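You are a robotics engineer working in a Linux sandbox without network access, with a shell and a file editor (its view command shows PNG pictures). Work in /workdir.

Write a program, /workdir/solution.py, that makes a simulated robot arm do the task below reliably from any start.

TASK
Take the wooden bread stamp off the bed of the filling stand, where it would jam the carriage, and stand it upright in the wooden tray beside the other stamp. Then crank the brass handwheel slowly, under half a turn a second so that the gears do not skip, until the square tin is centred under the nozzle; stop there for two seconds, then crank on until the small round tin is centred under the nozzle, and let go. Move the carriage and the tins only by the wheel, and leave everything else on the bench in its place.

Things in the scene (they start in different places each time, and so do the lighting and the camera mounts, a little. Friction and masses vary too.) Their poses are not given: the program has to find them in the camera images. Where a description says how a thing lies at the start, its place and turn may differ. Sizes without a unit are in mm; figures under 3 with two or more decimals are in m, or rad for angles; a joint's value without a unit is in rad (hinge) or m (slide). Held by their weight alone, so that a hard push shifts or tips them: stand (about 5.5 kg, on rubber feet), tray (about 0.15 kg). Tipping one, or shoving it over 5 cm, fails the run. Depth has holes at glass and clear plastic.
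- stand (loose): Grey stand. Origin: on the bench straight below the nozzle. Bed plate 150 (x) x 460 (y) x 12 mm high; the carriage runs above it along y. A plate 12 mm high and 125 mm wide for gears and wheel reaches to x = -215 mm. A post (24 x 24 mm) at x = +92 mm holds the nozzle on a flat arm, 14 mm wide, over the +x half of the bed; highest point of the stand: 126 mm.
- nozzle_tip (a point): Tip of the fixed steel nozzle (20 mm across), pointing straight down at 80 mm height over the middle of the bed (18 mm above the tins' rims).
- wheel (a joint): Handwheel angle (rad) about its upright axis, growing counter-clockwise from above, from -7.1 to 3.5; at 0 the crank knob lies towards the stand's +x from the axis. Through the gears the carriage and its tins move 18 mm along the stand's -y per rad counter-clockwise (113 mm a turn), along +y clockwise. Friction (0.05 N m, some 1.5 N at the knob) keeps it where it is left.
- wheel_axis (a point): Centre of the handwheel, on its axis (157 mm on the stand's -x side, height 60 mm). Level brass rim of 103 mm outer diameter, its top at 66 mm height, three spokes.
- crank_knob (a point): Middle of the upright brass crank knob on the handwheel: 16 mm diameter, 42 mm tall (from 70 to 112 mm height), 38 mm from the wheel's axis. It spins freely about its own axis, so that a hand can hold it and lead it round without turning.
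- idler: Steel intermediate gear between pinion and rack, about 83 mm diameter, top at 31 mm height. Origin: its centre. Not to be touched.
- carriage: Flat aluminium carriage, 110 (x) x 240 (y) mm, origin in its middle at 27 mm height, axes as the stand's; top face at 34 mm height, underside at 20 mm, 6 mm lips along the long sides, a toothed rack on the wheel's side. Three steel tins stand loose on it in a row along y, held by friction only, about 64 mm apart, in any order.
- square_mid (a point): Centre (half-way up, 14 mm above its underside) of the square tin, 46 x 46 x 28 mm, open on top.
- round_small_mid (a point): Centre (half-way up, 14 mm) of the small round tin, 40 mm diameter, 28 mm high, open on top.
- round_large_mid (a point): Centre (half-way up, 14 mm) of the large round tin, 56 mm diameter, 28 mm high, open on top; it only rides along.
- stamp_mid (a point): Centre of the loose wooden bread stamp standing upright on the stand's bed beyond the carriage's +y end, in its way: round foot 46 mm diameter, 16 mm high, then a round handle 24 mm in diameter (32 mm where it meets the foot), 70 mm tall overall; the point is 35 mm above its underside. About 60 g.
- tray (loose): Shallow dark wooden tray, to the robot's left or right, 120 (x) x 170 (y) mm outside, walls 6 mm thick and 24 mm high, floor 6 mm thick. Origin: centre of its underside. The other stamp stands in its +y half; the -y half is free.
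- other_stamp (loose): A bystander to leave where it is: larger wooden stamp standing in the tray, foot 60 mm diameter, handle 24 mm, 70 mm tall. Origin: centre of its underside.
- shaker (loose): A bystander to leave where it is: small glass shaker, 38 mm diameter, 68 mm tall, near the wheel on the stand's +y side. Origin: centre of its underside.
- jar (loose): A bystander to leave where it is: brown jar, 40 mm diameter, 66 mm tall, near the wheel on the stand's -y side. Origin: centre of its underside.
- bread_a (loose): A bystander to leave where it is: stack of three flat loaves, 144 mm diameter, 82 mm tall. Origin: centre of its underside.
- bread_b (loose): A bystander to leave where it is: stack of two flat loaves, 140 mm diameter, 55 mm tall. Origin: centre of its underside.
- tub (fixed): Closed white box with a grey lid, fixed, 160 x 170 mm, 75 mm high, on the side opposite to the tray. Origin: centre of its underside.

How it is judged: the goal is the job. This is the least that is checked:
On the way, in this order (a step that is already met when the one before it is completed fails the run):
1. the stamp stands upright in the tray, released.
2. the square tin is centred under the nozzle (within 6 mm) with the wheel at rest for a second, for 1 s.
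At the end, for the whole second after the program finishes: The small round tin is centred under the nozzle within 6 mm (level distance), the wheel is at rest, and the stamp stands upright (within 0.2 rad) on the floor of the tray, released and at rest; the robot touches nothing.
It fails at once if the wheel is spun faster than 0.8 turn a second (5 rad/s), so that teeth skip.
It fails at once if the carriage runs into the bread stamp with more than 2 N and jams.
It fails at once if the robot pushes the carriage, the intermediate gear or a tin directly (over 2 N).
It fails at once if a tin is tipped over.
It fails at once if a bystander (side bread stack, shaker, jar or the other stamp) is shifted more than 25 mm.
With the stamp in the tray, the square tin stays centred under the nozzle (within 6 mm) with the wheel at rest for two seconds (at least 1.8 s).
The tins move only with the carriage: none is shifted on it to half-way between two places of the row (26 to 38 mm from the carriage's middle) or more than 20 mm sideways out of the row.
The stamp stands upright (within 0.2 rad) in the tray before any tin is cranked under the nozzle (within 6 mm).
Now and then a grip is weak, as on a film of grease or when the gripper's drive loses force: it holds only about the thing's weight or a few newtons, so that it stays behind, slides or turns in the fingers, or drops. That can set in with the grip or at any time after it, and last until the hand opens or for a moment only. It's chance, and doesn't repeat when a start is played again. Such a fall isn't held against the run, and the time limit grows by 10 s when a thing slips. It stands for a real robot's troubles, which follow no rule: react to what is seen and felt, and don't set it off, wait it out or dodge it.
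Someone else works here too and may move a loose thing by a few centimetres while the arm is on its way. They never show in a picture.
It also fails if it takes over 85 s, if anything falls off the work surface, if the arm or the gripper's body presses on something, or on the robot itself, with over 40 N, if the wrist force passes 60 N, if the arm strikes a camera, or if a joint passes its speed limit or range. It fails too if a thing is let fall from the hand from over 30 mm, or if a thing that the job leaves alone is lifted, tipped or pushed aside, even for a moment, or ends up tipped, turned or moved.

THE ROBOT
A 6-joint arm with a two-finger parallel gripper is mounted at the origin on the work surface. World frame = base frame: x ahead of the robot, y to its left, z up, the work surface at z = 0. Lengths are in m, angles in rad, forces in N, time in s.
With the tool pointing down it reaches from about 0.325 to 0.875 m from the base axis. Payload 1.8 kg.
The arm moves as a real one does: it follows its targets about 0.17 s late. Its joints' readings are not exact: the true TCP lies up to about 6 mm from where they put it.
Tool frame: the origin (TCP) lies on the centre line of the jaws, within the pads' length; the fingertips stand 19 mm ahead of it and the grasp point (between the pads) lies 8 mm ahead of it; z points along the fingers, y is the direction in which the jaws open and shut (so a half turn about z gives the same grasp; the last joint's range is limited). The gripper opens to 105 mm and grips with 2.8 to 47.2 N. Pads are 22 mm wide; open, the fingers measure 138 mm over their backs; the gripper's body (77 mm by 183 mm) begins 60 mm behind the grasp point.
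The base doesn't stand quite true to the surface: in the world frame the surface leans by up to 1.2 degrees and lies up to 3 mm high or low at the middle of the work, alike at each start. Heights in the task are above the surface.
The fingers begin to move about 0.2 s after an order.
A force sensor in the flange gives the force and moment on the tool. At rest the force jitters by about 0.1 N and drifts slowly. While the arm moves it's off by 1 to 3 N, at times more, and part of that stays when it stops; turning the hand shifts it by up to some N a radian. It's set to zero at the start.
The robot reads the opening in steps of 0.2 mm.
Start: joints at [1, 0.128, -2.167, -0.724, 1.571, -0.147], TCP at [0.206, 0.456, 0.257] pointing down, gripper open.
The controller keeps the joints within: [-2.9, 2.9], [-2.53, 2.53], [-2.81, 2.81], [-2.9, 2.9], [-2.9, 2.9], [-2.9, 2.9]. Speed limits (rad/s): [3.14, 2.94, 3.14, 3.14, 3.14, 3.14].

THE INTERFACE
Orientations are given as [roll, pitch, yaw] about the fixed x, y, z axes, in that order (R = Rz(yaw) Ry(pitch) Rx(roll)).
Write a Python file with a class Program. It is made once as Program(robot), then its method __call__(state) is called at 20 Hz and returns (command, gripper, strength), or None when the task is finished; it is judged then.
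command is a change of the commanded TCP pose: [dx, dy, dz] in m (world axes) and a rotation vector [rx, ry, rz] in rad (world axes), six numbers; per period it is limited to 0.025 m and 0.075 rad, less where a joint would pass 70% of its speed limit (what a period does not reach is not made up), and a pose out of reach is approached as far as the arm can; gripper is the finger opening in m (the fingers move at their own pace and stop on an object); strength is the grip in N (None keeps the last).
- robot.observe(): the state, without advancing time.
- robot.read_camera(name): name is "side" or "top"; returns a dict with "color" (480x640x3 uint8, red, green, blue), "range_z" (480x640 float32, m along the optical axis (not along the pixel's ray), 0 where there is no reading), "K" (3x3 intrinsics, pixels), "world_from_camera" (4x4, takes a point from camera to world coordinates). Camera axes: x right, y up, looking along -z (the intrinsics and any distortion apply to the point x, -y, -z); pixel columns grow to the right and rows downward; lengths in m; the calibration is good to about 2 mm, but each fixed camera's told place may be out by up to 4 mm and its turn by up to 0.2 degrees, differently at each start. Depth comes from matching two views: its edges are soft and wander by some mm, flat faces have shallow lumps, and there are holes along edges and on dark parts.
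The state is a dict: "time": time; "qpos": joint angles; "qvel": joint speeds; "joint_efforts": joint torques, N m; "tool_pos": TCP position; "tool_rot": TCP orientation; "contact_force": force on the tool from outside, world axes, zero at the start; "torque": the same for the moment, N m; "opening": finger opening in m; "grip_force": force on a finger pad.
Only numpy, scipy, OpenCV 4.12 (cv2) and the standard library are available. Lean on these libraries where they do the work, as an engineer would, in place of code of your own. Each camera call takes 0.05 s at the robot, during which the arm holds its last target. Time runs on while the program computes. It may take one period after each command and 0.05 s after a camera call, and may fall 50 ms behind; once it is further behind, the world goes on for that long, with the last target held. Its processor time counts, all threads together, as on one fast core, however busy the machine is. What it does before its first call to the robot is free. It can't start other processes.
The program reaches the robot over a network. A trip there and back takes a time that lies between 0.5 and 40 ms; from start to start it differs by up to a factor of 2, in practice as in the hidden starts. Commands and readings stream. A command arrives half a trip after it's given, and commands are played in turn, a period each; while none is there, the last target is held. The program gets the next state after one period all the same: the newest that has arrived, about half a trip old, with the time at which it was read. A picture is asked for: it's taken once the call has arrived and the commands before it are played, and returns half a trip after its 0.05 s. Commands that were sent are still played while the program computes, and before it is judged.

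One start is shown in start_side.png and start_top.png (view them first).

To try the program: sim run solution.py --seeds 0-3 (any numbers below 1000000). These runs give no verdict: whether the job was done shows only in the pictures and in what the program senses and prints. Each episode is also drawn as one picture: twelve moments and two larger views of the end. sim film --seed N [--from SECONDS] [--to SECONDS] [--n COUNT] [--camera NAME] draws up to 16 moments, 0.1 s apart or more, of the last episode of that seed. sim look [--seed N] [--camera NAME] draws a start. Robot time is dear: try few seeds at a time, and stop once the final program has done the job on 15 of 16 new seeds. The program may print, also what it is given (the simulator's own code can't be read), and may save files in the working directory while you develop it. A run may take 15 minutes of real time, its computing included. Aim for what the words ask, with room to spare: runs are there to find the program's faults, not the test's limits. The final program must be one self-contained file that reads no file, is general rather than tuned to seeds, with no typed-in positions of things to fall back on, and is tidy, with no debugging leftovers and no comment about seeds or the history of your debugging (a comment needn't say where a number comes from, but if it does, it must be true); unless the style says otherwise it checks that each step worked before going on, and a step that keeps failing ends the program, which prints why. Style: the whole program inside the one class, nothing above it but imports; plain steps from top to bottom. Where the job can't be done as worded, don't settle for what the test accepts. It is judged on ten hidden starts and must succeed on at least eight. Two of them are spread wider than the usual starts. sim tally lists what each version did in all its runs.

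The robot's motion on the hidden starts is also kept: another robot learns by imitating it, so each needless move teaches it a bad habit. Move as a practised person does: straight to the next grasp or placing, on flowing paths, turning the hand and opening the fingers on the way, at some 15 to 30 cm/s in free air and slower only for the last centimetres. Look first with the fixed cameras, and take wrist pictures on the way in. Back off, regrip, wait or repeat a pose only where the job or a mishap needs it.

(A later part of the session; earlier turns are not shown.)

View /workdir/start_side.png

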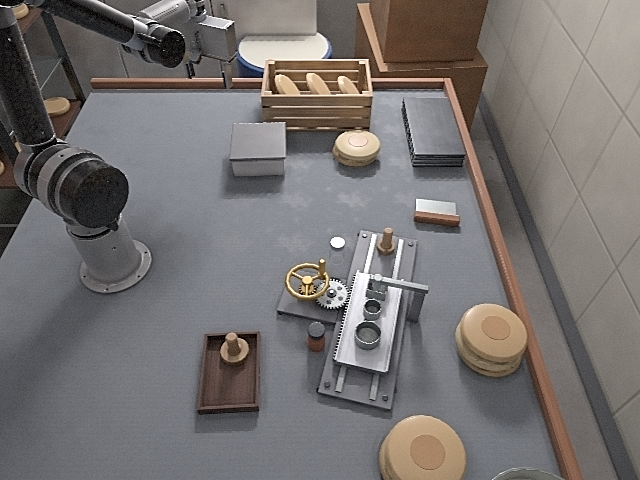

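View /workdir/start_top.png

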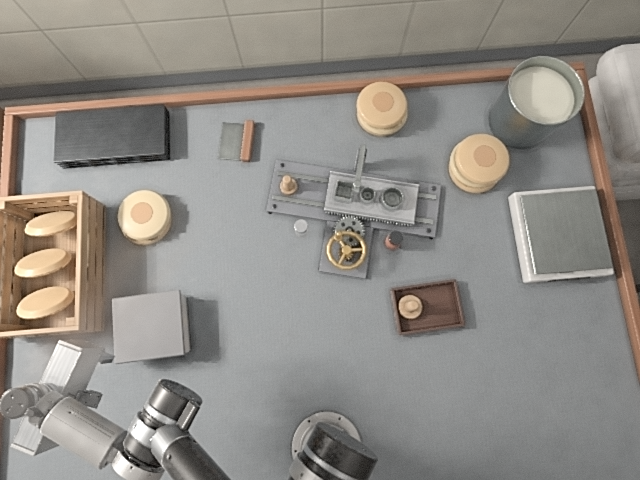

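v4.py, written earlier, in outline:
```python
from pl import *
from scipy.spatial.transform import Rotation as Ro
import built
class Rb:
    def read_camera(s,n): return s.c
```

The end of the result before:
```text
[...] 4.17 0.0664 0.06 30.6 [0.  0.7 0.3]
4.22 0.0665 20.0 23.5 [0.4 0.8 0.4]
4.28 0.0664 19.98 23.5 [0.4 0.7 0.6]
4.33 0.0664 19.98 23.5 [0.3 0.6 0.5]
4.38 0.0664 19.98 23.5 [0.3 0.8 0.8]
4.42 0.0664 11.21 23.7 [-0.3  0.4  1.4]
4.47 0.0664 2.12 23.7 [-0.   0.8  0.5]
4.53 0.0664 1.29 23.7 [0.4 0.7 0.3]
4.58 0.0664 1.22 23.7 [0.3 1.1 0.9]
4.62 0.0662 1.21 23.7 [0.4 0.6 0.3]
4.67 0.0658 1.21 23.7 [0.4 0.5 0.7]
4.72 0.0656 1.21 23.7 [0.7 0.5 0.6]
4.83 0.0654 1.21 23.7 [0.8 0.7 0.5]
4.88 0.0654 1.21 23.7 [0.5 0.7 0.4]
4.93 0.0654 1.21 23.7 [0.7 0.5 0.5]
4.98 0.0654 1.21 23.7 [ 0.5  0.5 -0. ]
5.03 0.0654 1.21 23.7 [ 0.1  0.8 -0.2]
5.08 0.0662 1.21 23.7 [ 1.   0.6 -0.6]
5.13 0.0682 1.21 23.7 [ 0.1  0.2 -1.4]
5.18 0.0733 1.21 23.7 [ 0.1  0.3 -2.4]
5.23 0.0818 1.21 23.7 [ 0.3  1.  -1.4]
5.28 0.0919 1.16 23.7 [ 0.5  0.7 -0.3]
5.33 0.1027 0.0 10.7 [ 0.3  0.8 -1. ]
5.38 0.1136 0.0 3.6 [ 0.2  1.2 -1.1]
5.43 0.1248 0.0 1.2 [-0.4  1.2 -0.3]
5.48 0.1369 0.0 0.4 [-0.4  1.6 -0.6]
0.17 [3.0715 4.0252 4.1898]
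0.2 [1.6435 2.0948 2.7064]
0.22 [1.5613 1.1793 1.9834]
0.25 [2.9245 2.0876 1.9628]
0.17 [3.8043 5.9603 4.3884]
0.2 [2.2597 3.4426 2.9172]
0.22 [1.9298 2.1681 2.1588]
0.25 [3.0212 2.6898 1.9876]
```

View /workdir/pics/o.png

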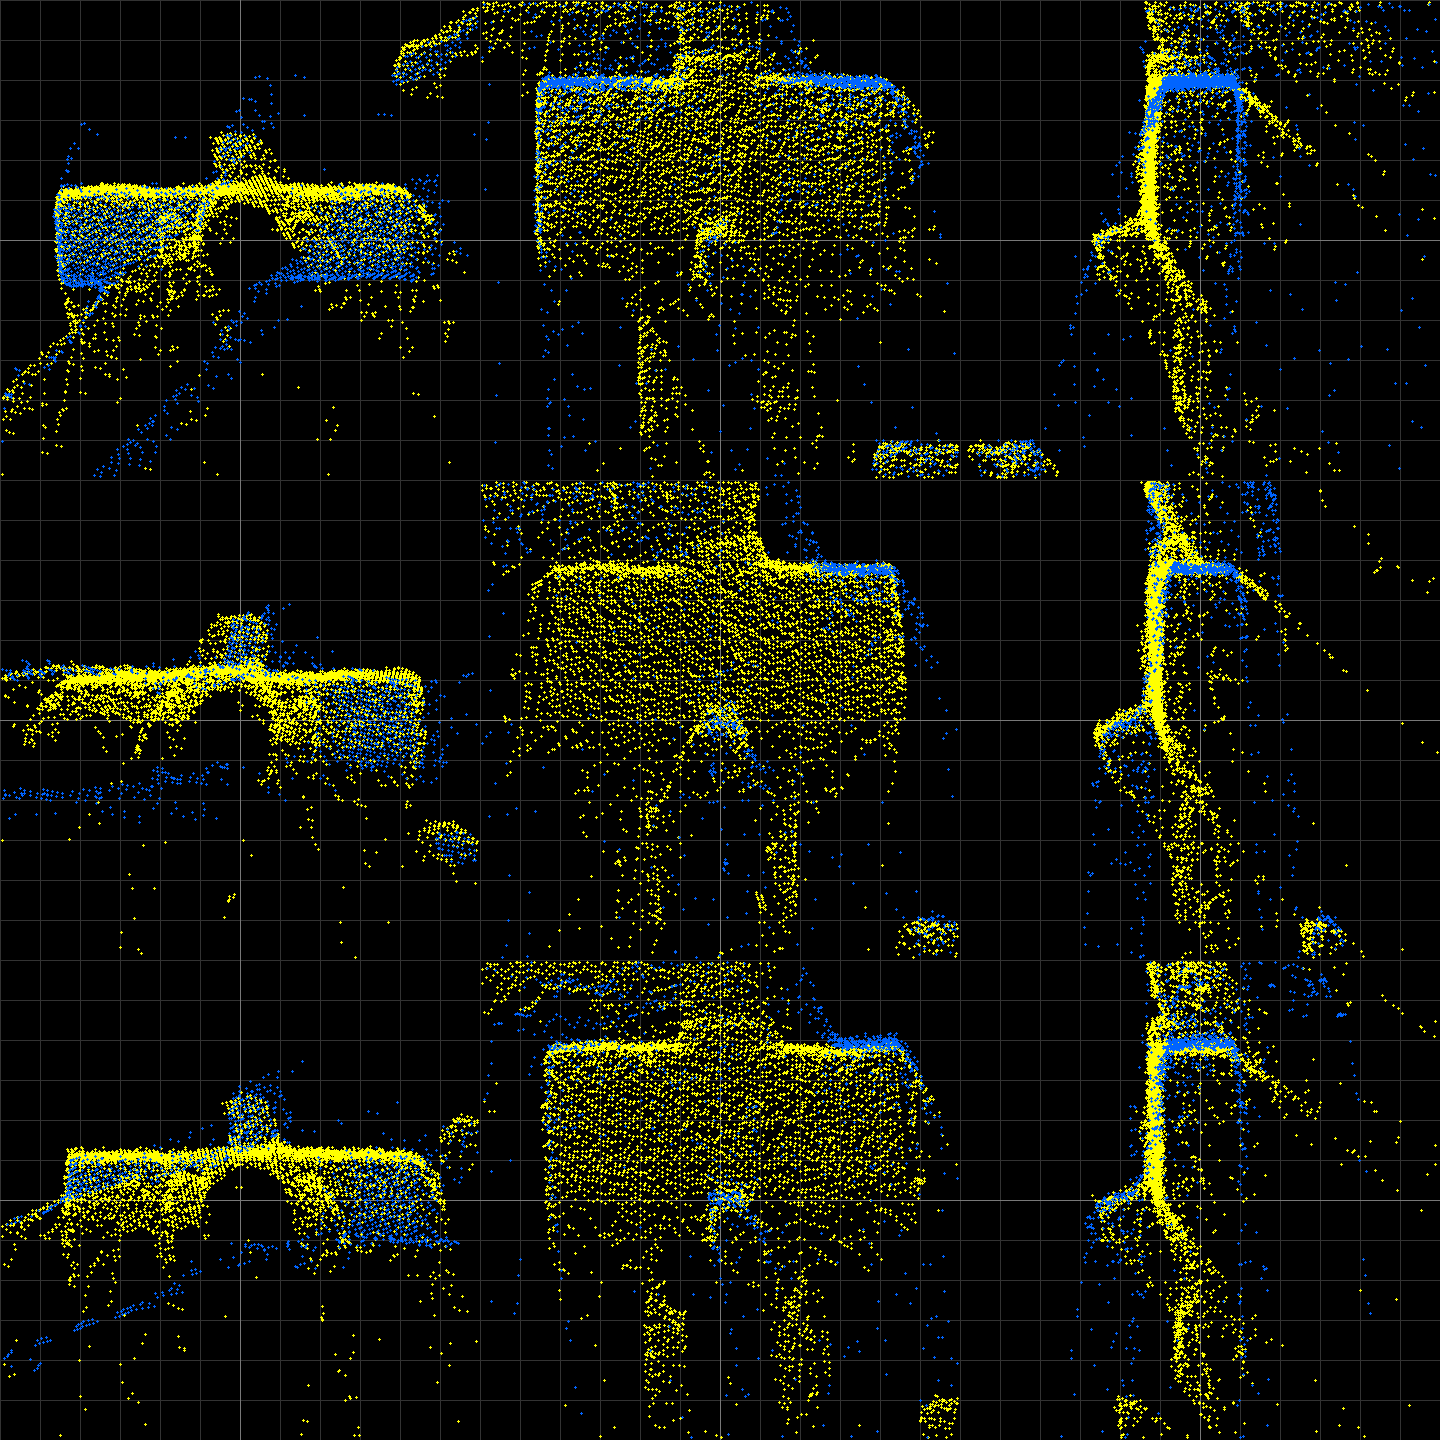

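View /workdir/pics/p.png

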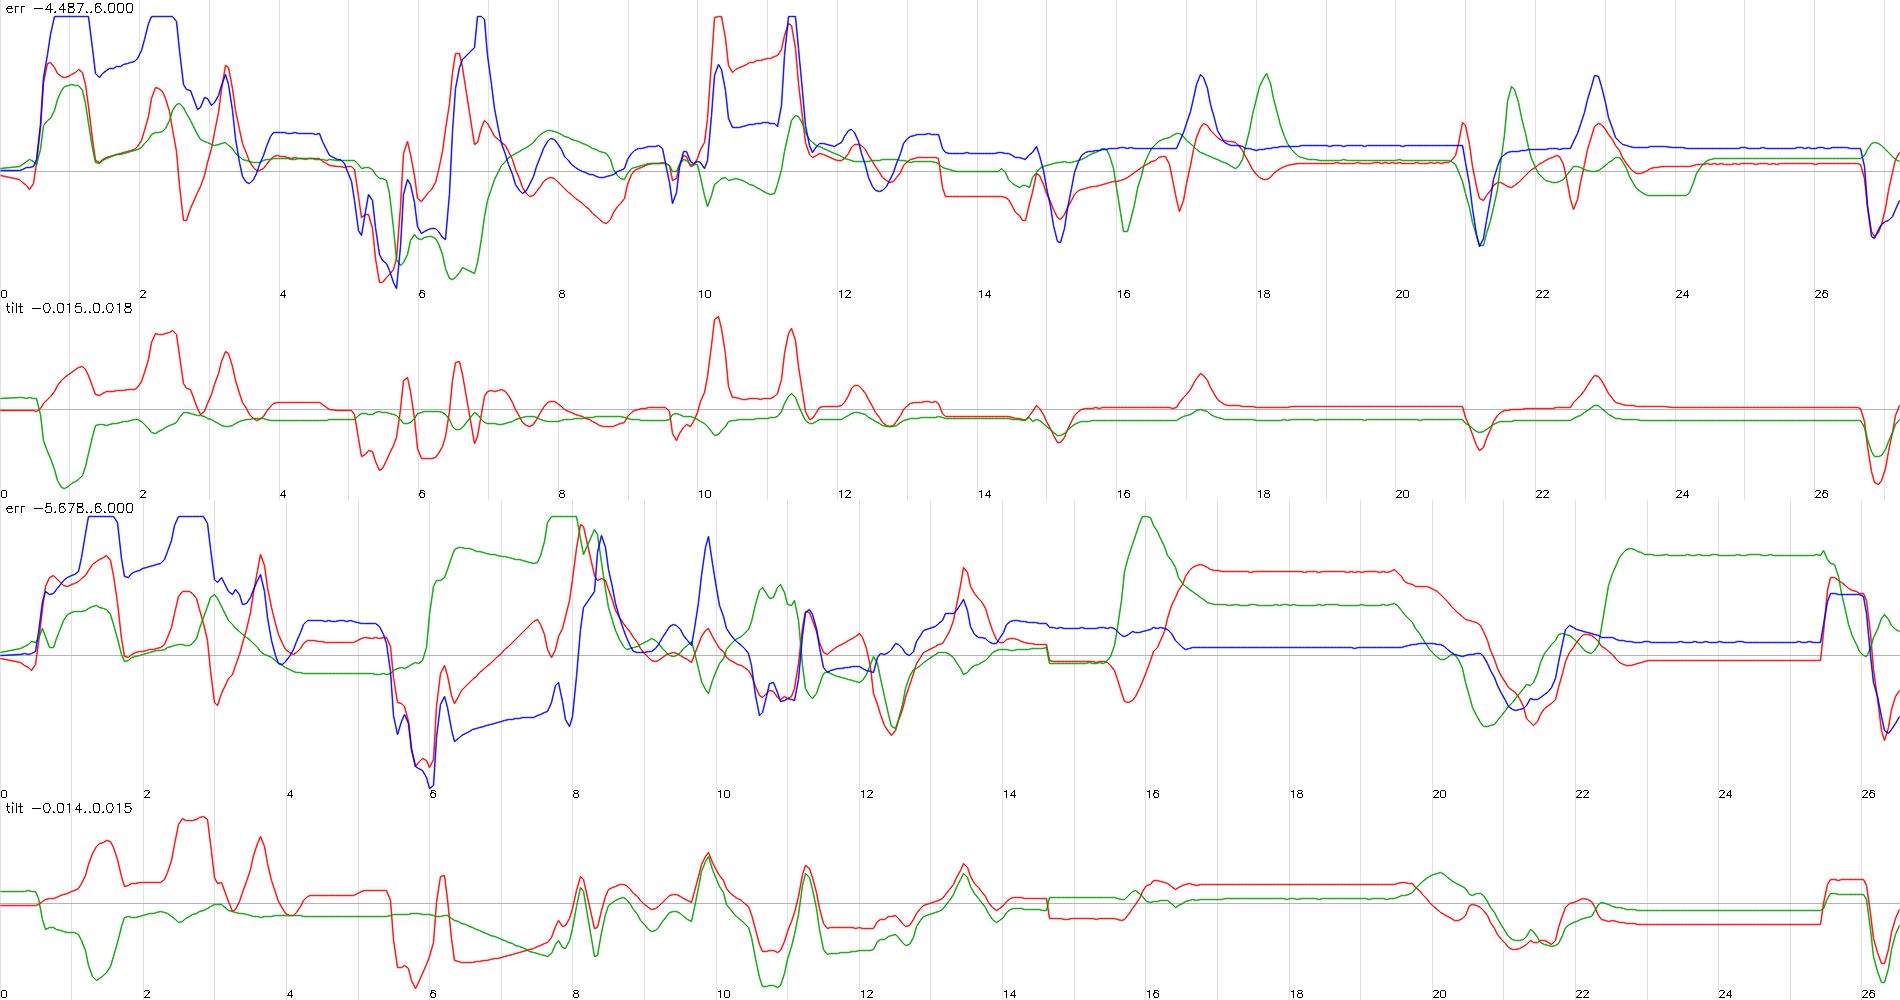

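```bash
cd /workdir; cat > v5.py <<'E'
from v4 import *
rows=[]
for s in '0123':
    d,L=run(s);p=setup(d)
    for j in (3,6,8,9):
        k,n,c=d['pics'][j];p.robot.c=c;v=p.look(n);tp=L['tool_pos'][k+1];xy=complex(*tp[:2]);z=tp[2]-p.above(xy,0)[2]
        jaws=np.exp(1j*(L['tool_rot'][k+1][2]-np.pi/2))
        P=p.points(v,abs(v['height']-z-.115)<.025);q=(P[:,0]+1j*P[:,1]-xy)/jaws
        fy=np.median(q.imag[(abs(q.real)<.07)&(abs(q.imag+.022)<.015)])+.022
        ds=np.arange(-.015,.015,.0005)[:,None];pl=xy+(ds+1j*fy)*jaws;o=[]
        for g in (5,12):
            o.append(ds[p.contrast(v,{'height':g},pl,p.rectangle(.0915,.022,jaws),z+.07,z+.157).argmax(),0])
        # half-way crossings
        r=[]
        sight=(xy-complex(*v['eye'][:2]))/jaws
        for sg in(-1,1):
            e=sg*.0915+1j*(fy-.022*np.sign(sg*(sight.real+sg*.0915)))
            zz=z+np.linspace(.085,.14,12);t=np.arange(-.02,.0201,.0005)[:,None]
            h=p.sample(v,'height',xy+(e+sg*t)*jaws,zz)
            r.append(np.median((h>(zz+h[-1])/2).sum(0))*.0005-.02)
        fo=sum(p.contrast(v,{'height':10},pl+sg*(L['opening'][k]/2+.005)*jaws,p.rectangle(.005,.01,jaws,3),z-.019,z+.01) for sg in(-1,1))
        print(s,j,'fy %.1f'%(fy*1e3),np.array(o)*1e3,'cross',np.array(r)*1e3,'%.1f'%((r[1]-r[0])*500),'fing %.1f'%(ds[fo.argmax(),0]*1e3))
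    r=[]
    for j in (0,1):
        k,n,c=d['pics'][j];p.robot.c=c;v=p.look(n);st=p.find_upright_stamp(v,p.on_stand(.16j),.08,.012)
        u0,v0=[int(a[0,0]) for a in p.pixels(v,np.array([st]),.04)]
        for src in (c['color'][...,::-1],cv2.applyColorMap(np.clip(v['height']*2500,0,255).astype(np.uint8),cv2.COLORMAP_TURBO)):
          im=cv2.resize(src[v0-20:v0+20,u0-20:u0+20],None,fx=10,fy=10,interpolation=cv2.INTER_CUBIC)
          for rad,z in((.023,.012),(.023,.028),(.012,.082)):
            U,V=p.pixels(v,st+p.circle(rad)[0],z)
            for a,b in zip(U[0],V[0]):cv2.circle(im,(int((a-u0+.5)*10),int((b-v0+.5)*10)),1,(0,0,0) ,-1)
          r.append(im)
    rows.append(np.hstack(r))
cv2.imwrite('pics/o.png',np.vstack(rows))
E
python3 v5.py
```

View /workdir/pics/o.png

```text
0 3 fy -2.8 [0. 0.] cross [-2.  1.] 1.5 fing -5.5
0 6 fy -3.6 [-1. -1.] cross [ 0.25 -3.75] -2.0 fing -2.5
0 8 fy -1.6 [0. 0.] cross [ 0.75 -1.5 ] -1.1 fing 2.0
0 9 fy -2.4 [1.5 1.5] cross [-4.   0.5] 2.3 fing 6.5
1 3 fy 1.0 [-0.5 -0.5] cross [ 1.25 -0.25] -0.8 fing -7.0
1 6 fy -0.7 [-2. -2.] cross [ 0.75 -2.5 ] -1.6 fing -1.0
1 8 fy 0.2 [-2.  -1.5] cross [ 1.5  -1.75] -1.6 fing 5.5
1 9 fy 1.3 [-1.5 -1.5] cross [ 2.  -0.5] -1.2 fing 3.0
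2 3 fy -0.5 [3.5 3.5] cross [-3.5  1. ] 2.3 fing 12.0
2 6 fy -0.9 [3.5 3. ] cross [-3.25  3.5 ] 3.4 fing 9.0
2 8 fy -0.3 [3.5 4.5] cross [-2.5  6. ] 4.2 fing 1.5
2 9 fy -0.6 [5. 5.] cross [-4.75  4.  ] 4.4 fing 13.5
3 3 fy -2.7 [-1.5 -2. ] cross [ 0.5 -0.5] -0.5 fing -3.5
3 6 fy -0.9 [0. 0.] cross [-3.25 -1.  ] 1.1 fing 4.0
3 8 fy -1.7 [1.5 1. ] cross [3.5 1.5] -1.0 fing 13.5
3 9 fy -1.0 [4. 4.] cross [-4.25  1.5 ] 2.9 fing 0.5
```

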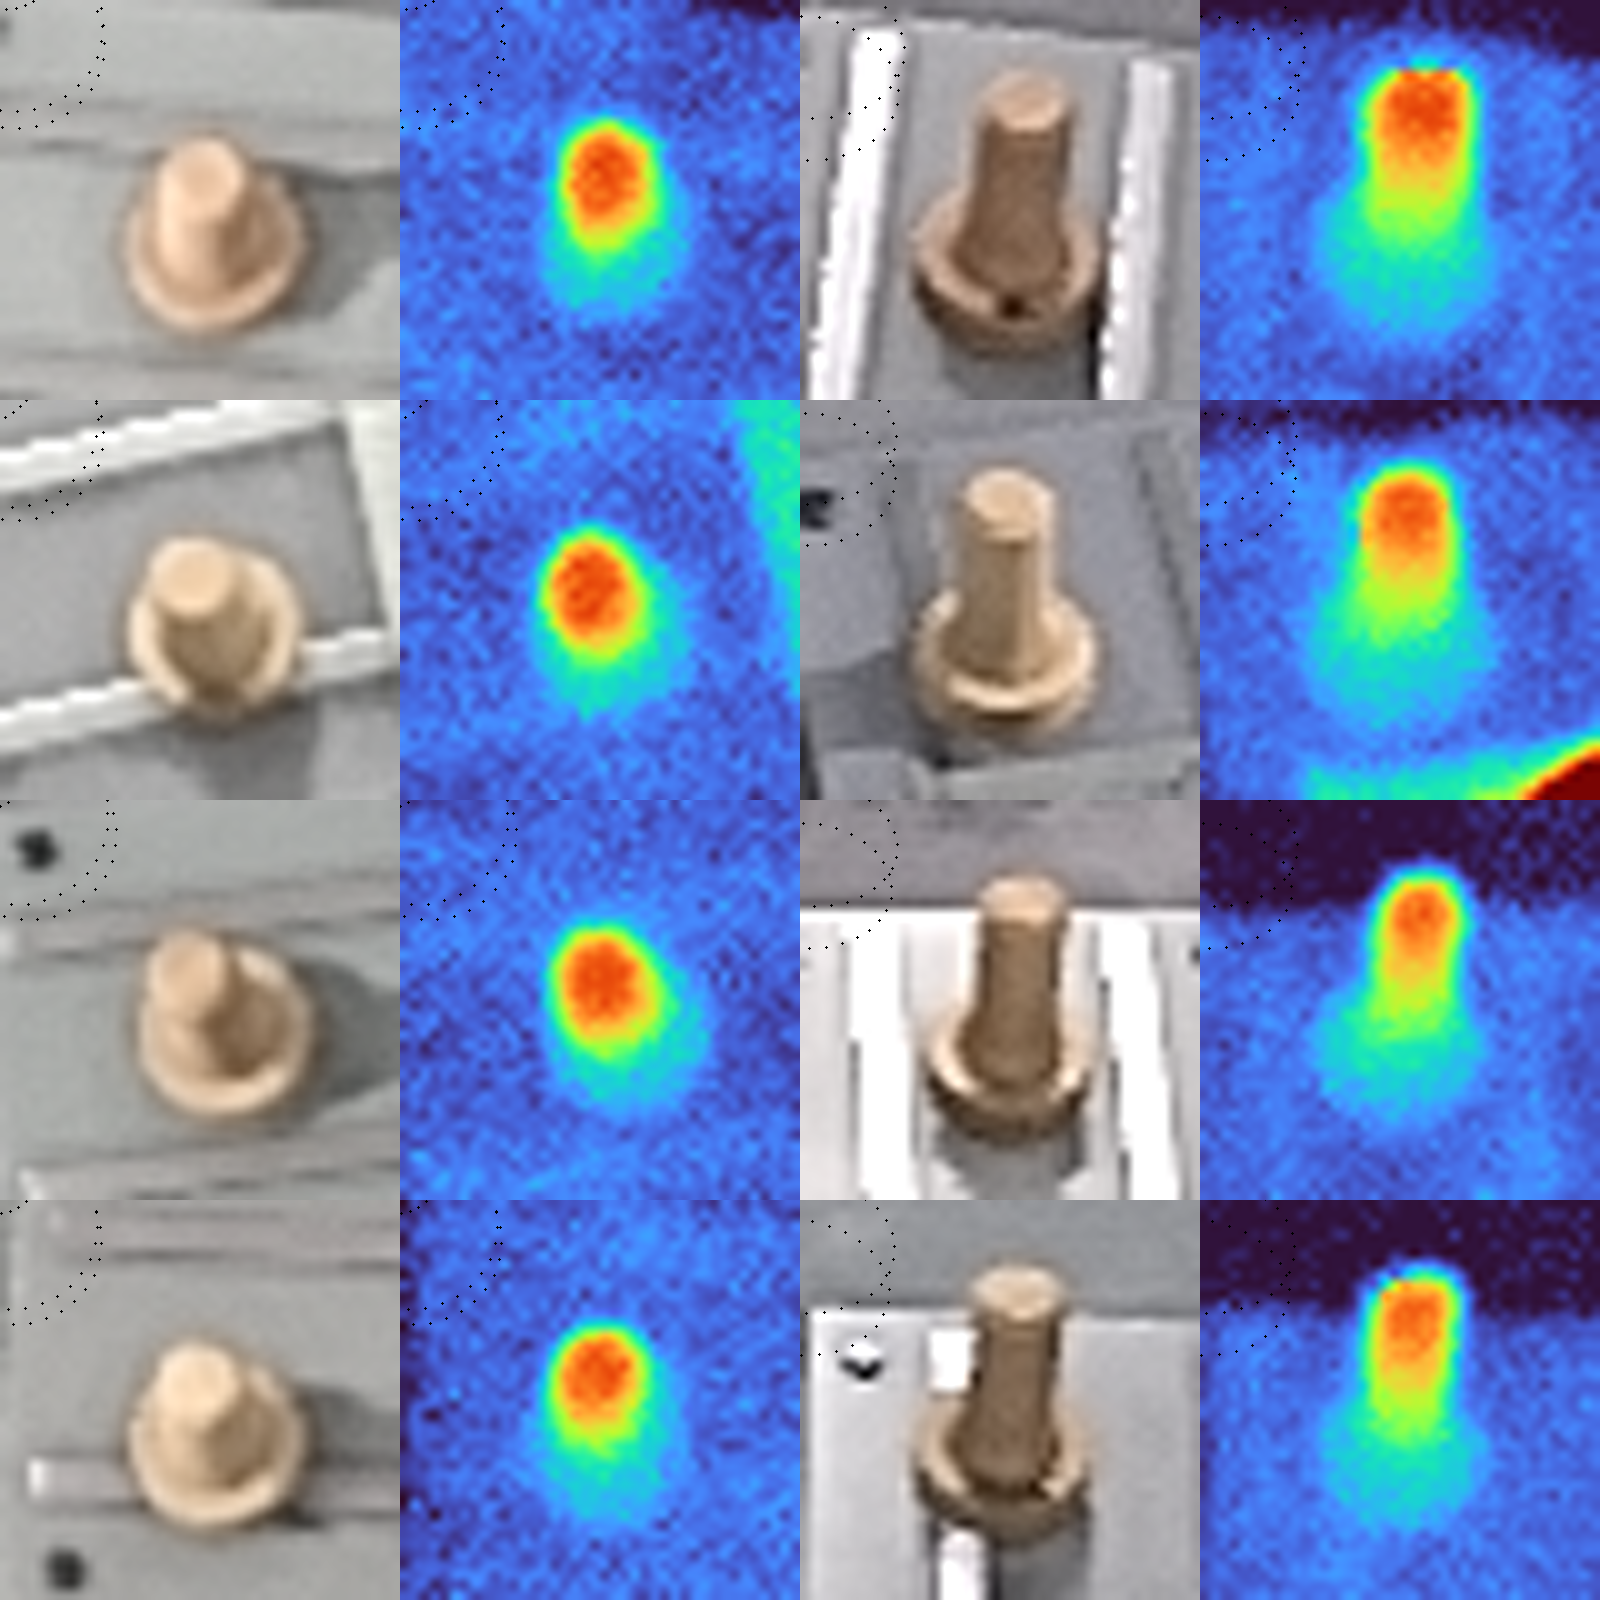

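```bash
cd /workdir; cat > v6.py <<'E'
from v4 import *
for i in range(8):
    d=load(i);p=setup(dict(pics=[(0,n,d[n][0]) for n in('top','side')]));o=[];q=[]
    for n in('top','side'):
        p.robot.c=d[n][0];v=p.look(n);g=p.find_upright_stamp(v,p.on_stand(.16j),.08,.012);r=[g]
        for G in({'wood':2},{'wood':4}):
            a,b=p.best_place(lambda P:p.contrast(v,G,P,p.circle(.023,24),.012,.028)+p.contrast(v,G,P,p.circle(.012,16),.042,.082),g,.009);r.append(a);q.append(b)
        o.append(np.array(r))
    print(i,((o[1]-o[0])*1e3).round(1),np.round(q,2))
A=[];b=[]
for s in '0123':
    d,L=run(s);q=L['qpos'];r=((L['tool_pos'][:,0]+1j*L['tool_pos'][:,1])*np.exp(-1j*q[:,0]))
    e=lambda a:np.exp(-1j*a)
    A.append(np.c_[e(q[:,1]),e(q[:,1]-q[:,2]),e(q[:,1]-q[:,2]+q[:,3]-np.pi/2),np.ones(len(q))]);b.append(r.real+1j*L['tool_pos'][:,2]);print(r.imag.mean(),q.min(0),q.max(0))
A=np.vstack(A);b=np.concatenate(b);x=np.linalg.lstsq(A,b,rcond=None)[0];print(x,abs(A@x-b).max())
E
python3 v6.py
```

```text
0 [-4.5+0.5j -3.5+1.j  -4. +2.j ] [0.9  1.39 0.83 1.33]
1 [-4.-1.j  -3.-0.5j -5.-0.5j] [0.85 1.34 0.95 1.42]
2 [-3.5-3.5j -2.5-1.j  -3.5-1.j ] [0.84 1.33 0.84 1.35]
3 [-4. -4.5j -0.5-2.j  -0.5-3.j ] [0.8  1.29 0.74 1.22]
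4 [-4.5-4.j -2.5-4.j -2.5-4.j] [0.82 1.28 0.5  0.9 ]
5 [-5.-7.5j -5.-1.5j -5.-0.5j] [0.71 1.19 0.68 1.14]
6 [-2. -4.j  -1. -2.5j -0.5-4.j ] [0.75 1.25 0.76 1.25]
7 [-3.5-10.5j -3.  -2.j  -4.  -3.5j] [0.87 1.33 0.52 0.93]
0.07325308795339515 [-0.9957  0.0976 -2.5658 -1.4939  1.5664 -2.5267] [ 1.0003  0.7856 -1.8928 -0.7237  1.5736 -0.1467]
0.07345398052686627 [-0.8656  0.1104 -2.6687 -1.6224  1.5674 -2.5544] [ 1.0003  0.7372 -2.1589 -0.7237  1.5798 -0.1467]
0.07346772595715599 [-0.2182  0.1288 -2.5296 -1.4782  1.5708 -2.0171] [ 1.0003  0.8181 -1.8098 -0.7237  1.573  -0.1467]
0.07355127572433176 [-0.3837  0.1193 -2.5534 -1.7142  1.5708 -1.5109] [ 1.0003  0.7826 -1.9306 -0.7237  1.5771 -0.1467]
[-0.    +0.3937j  0.    +0.3212j  0.2038-0.1972j -0.    +0.277j ] 7.294065332476858e-06
```

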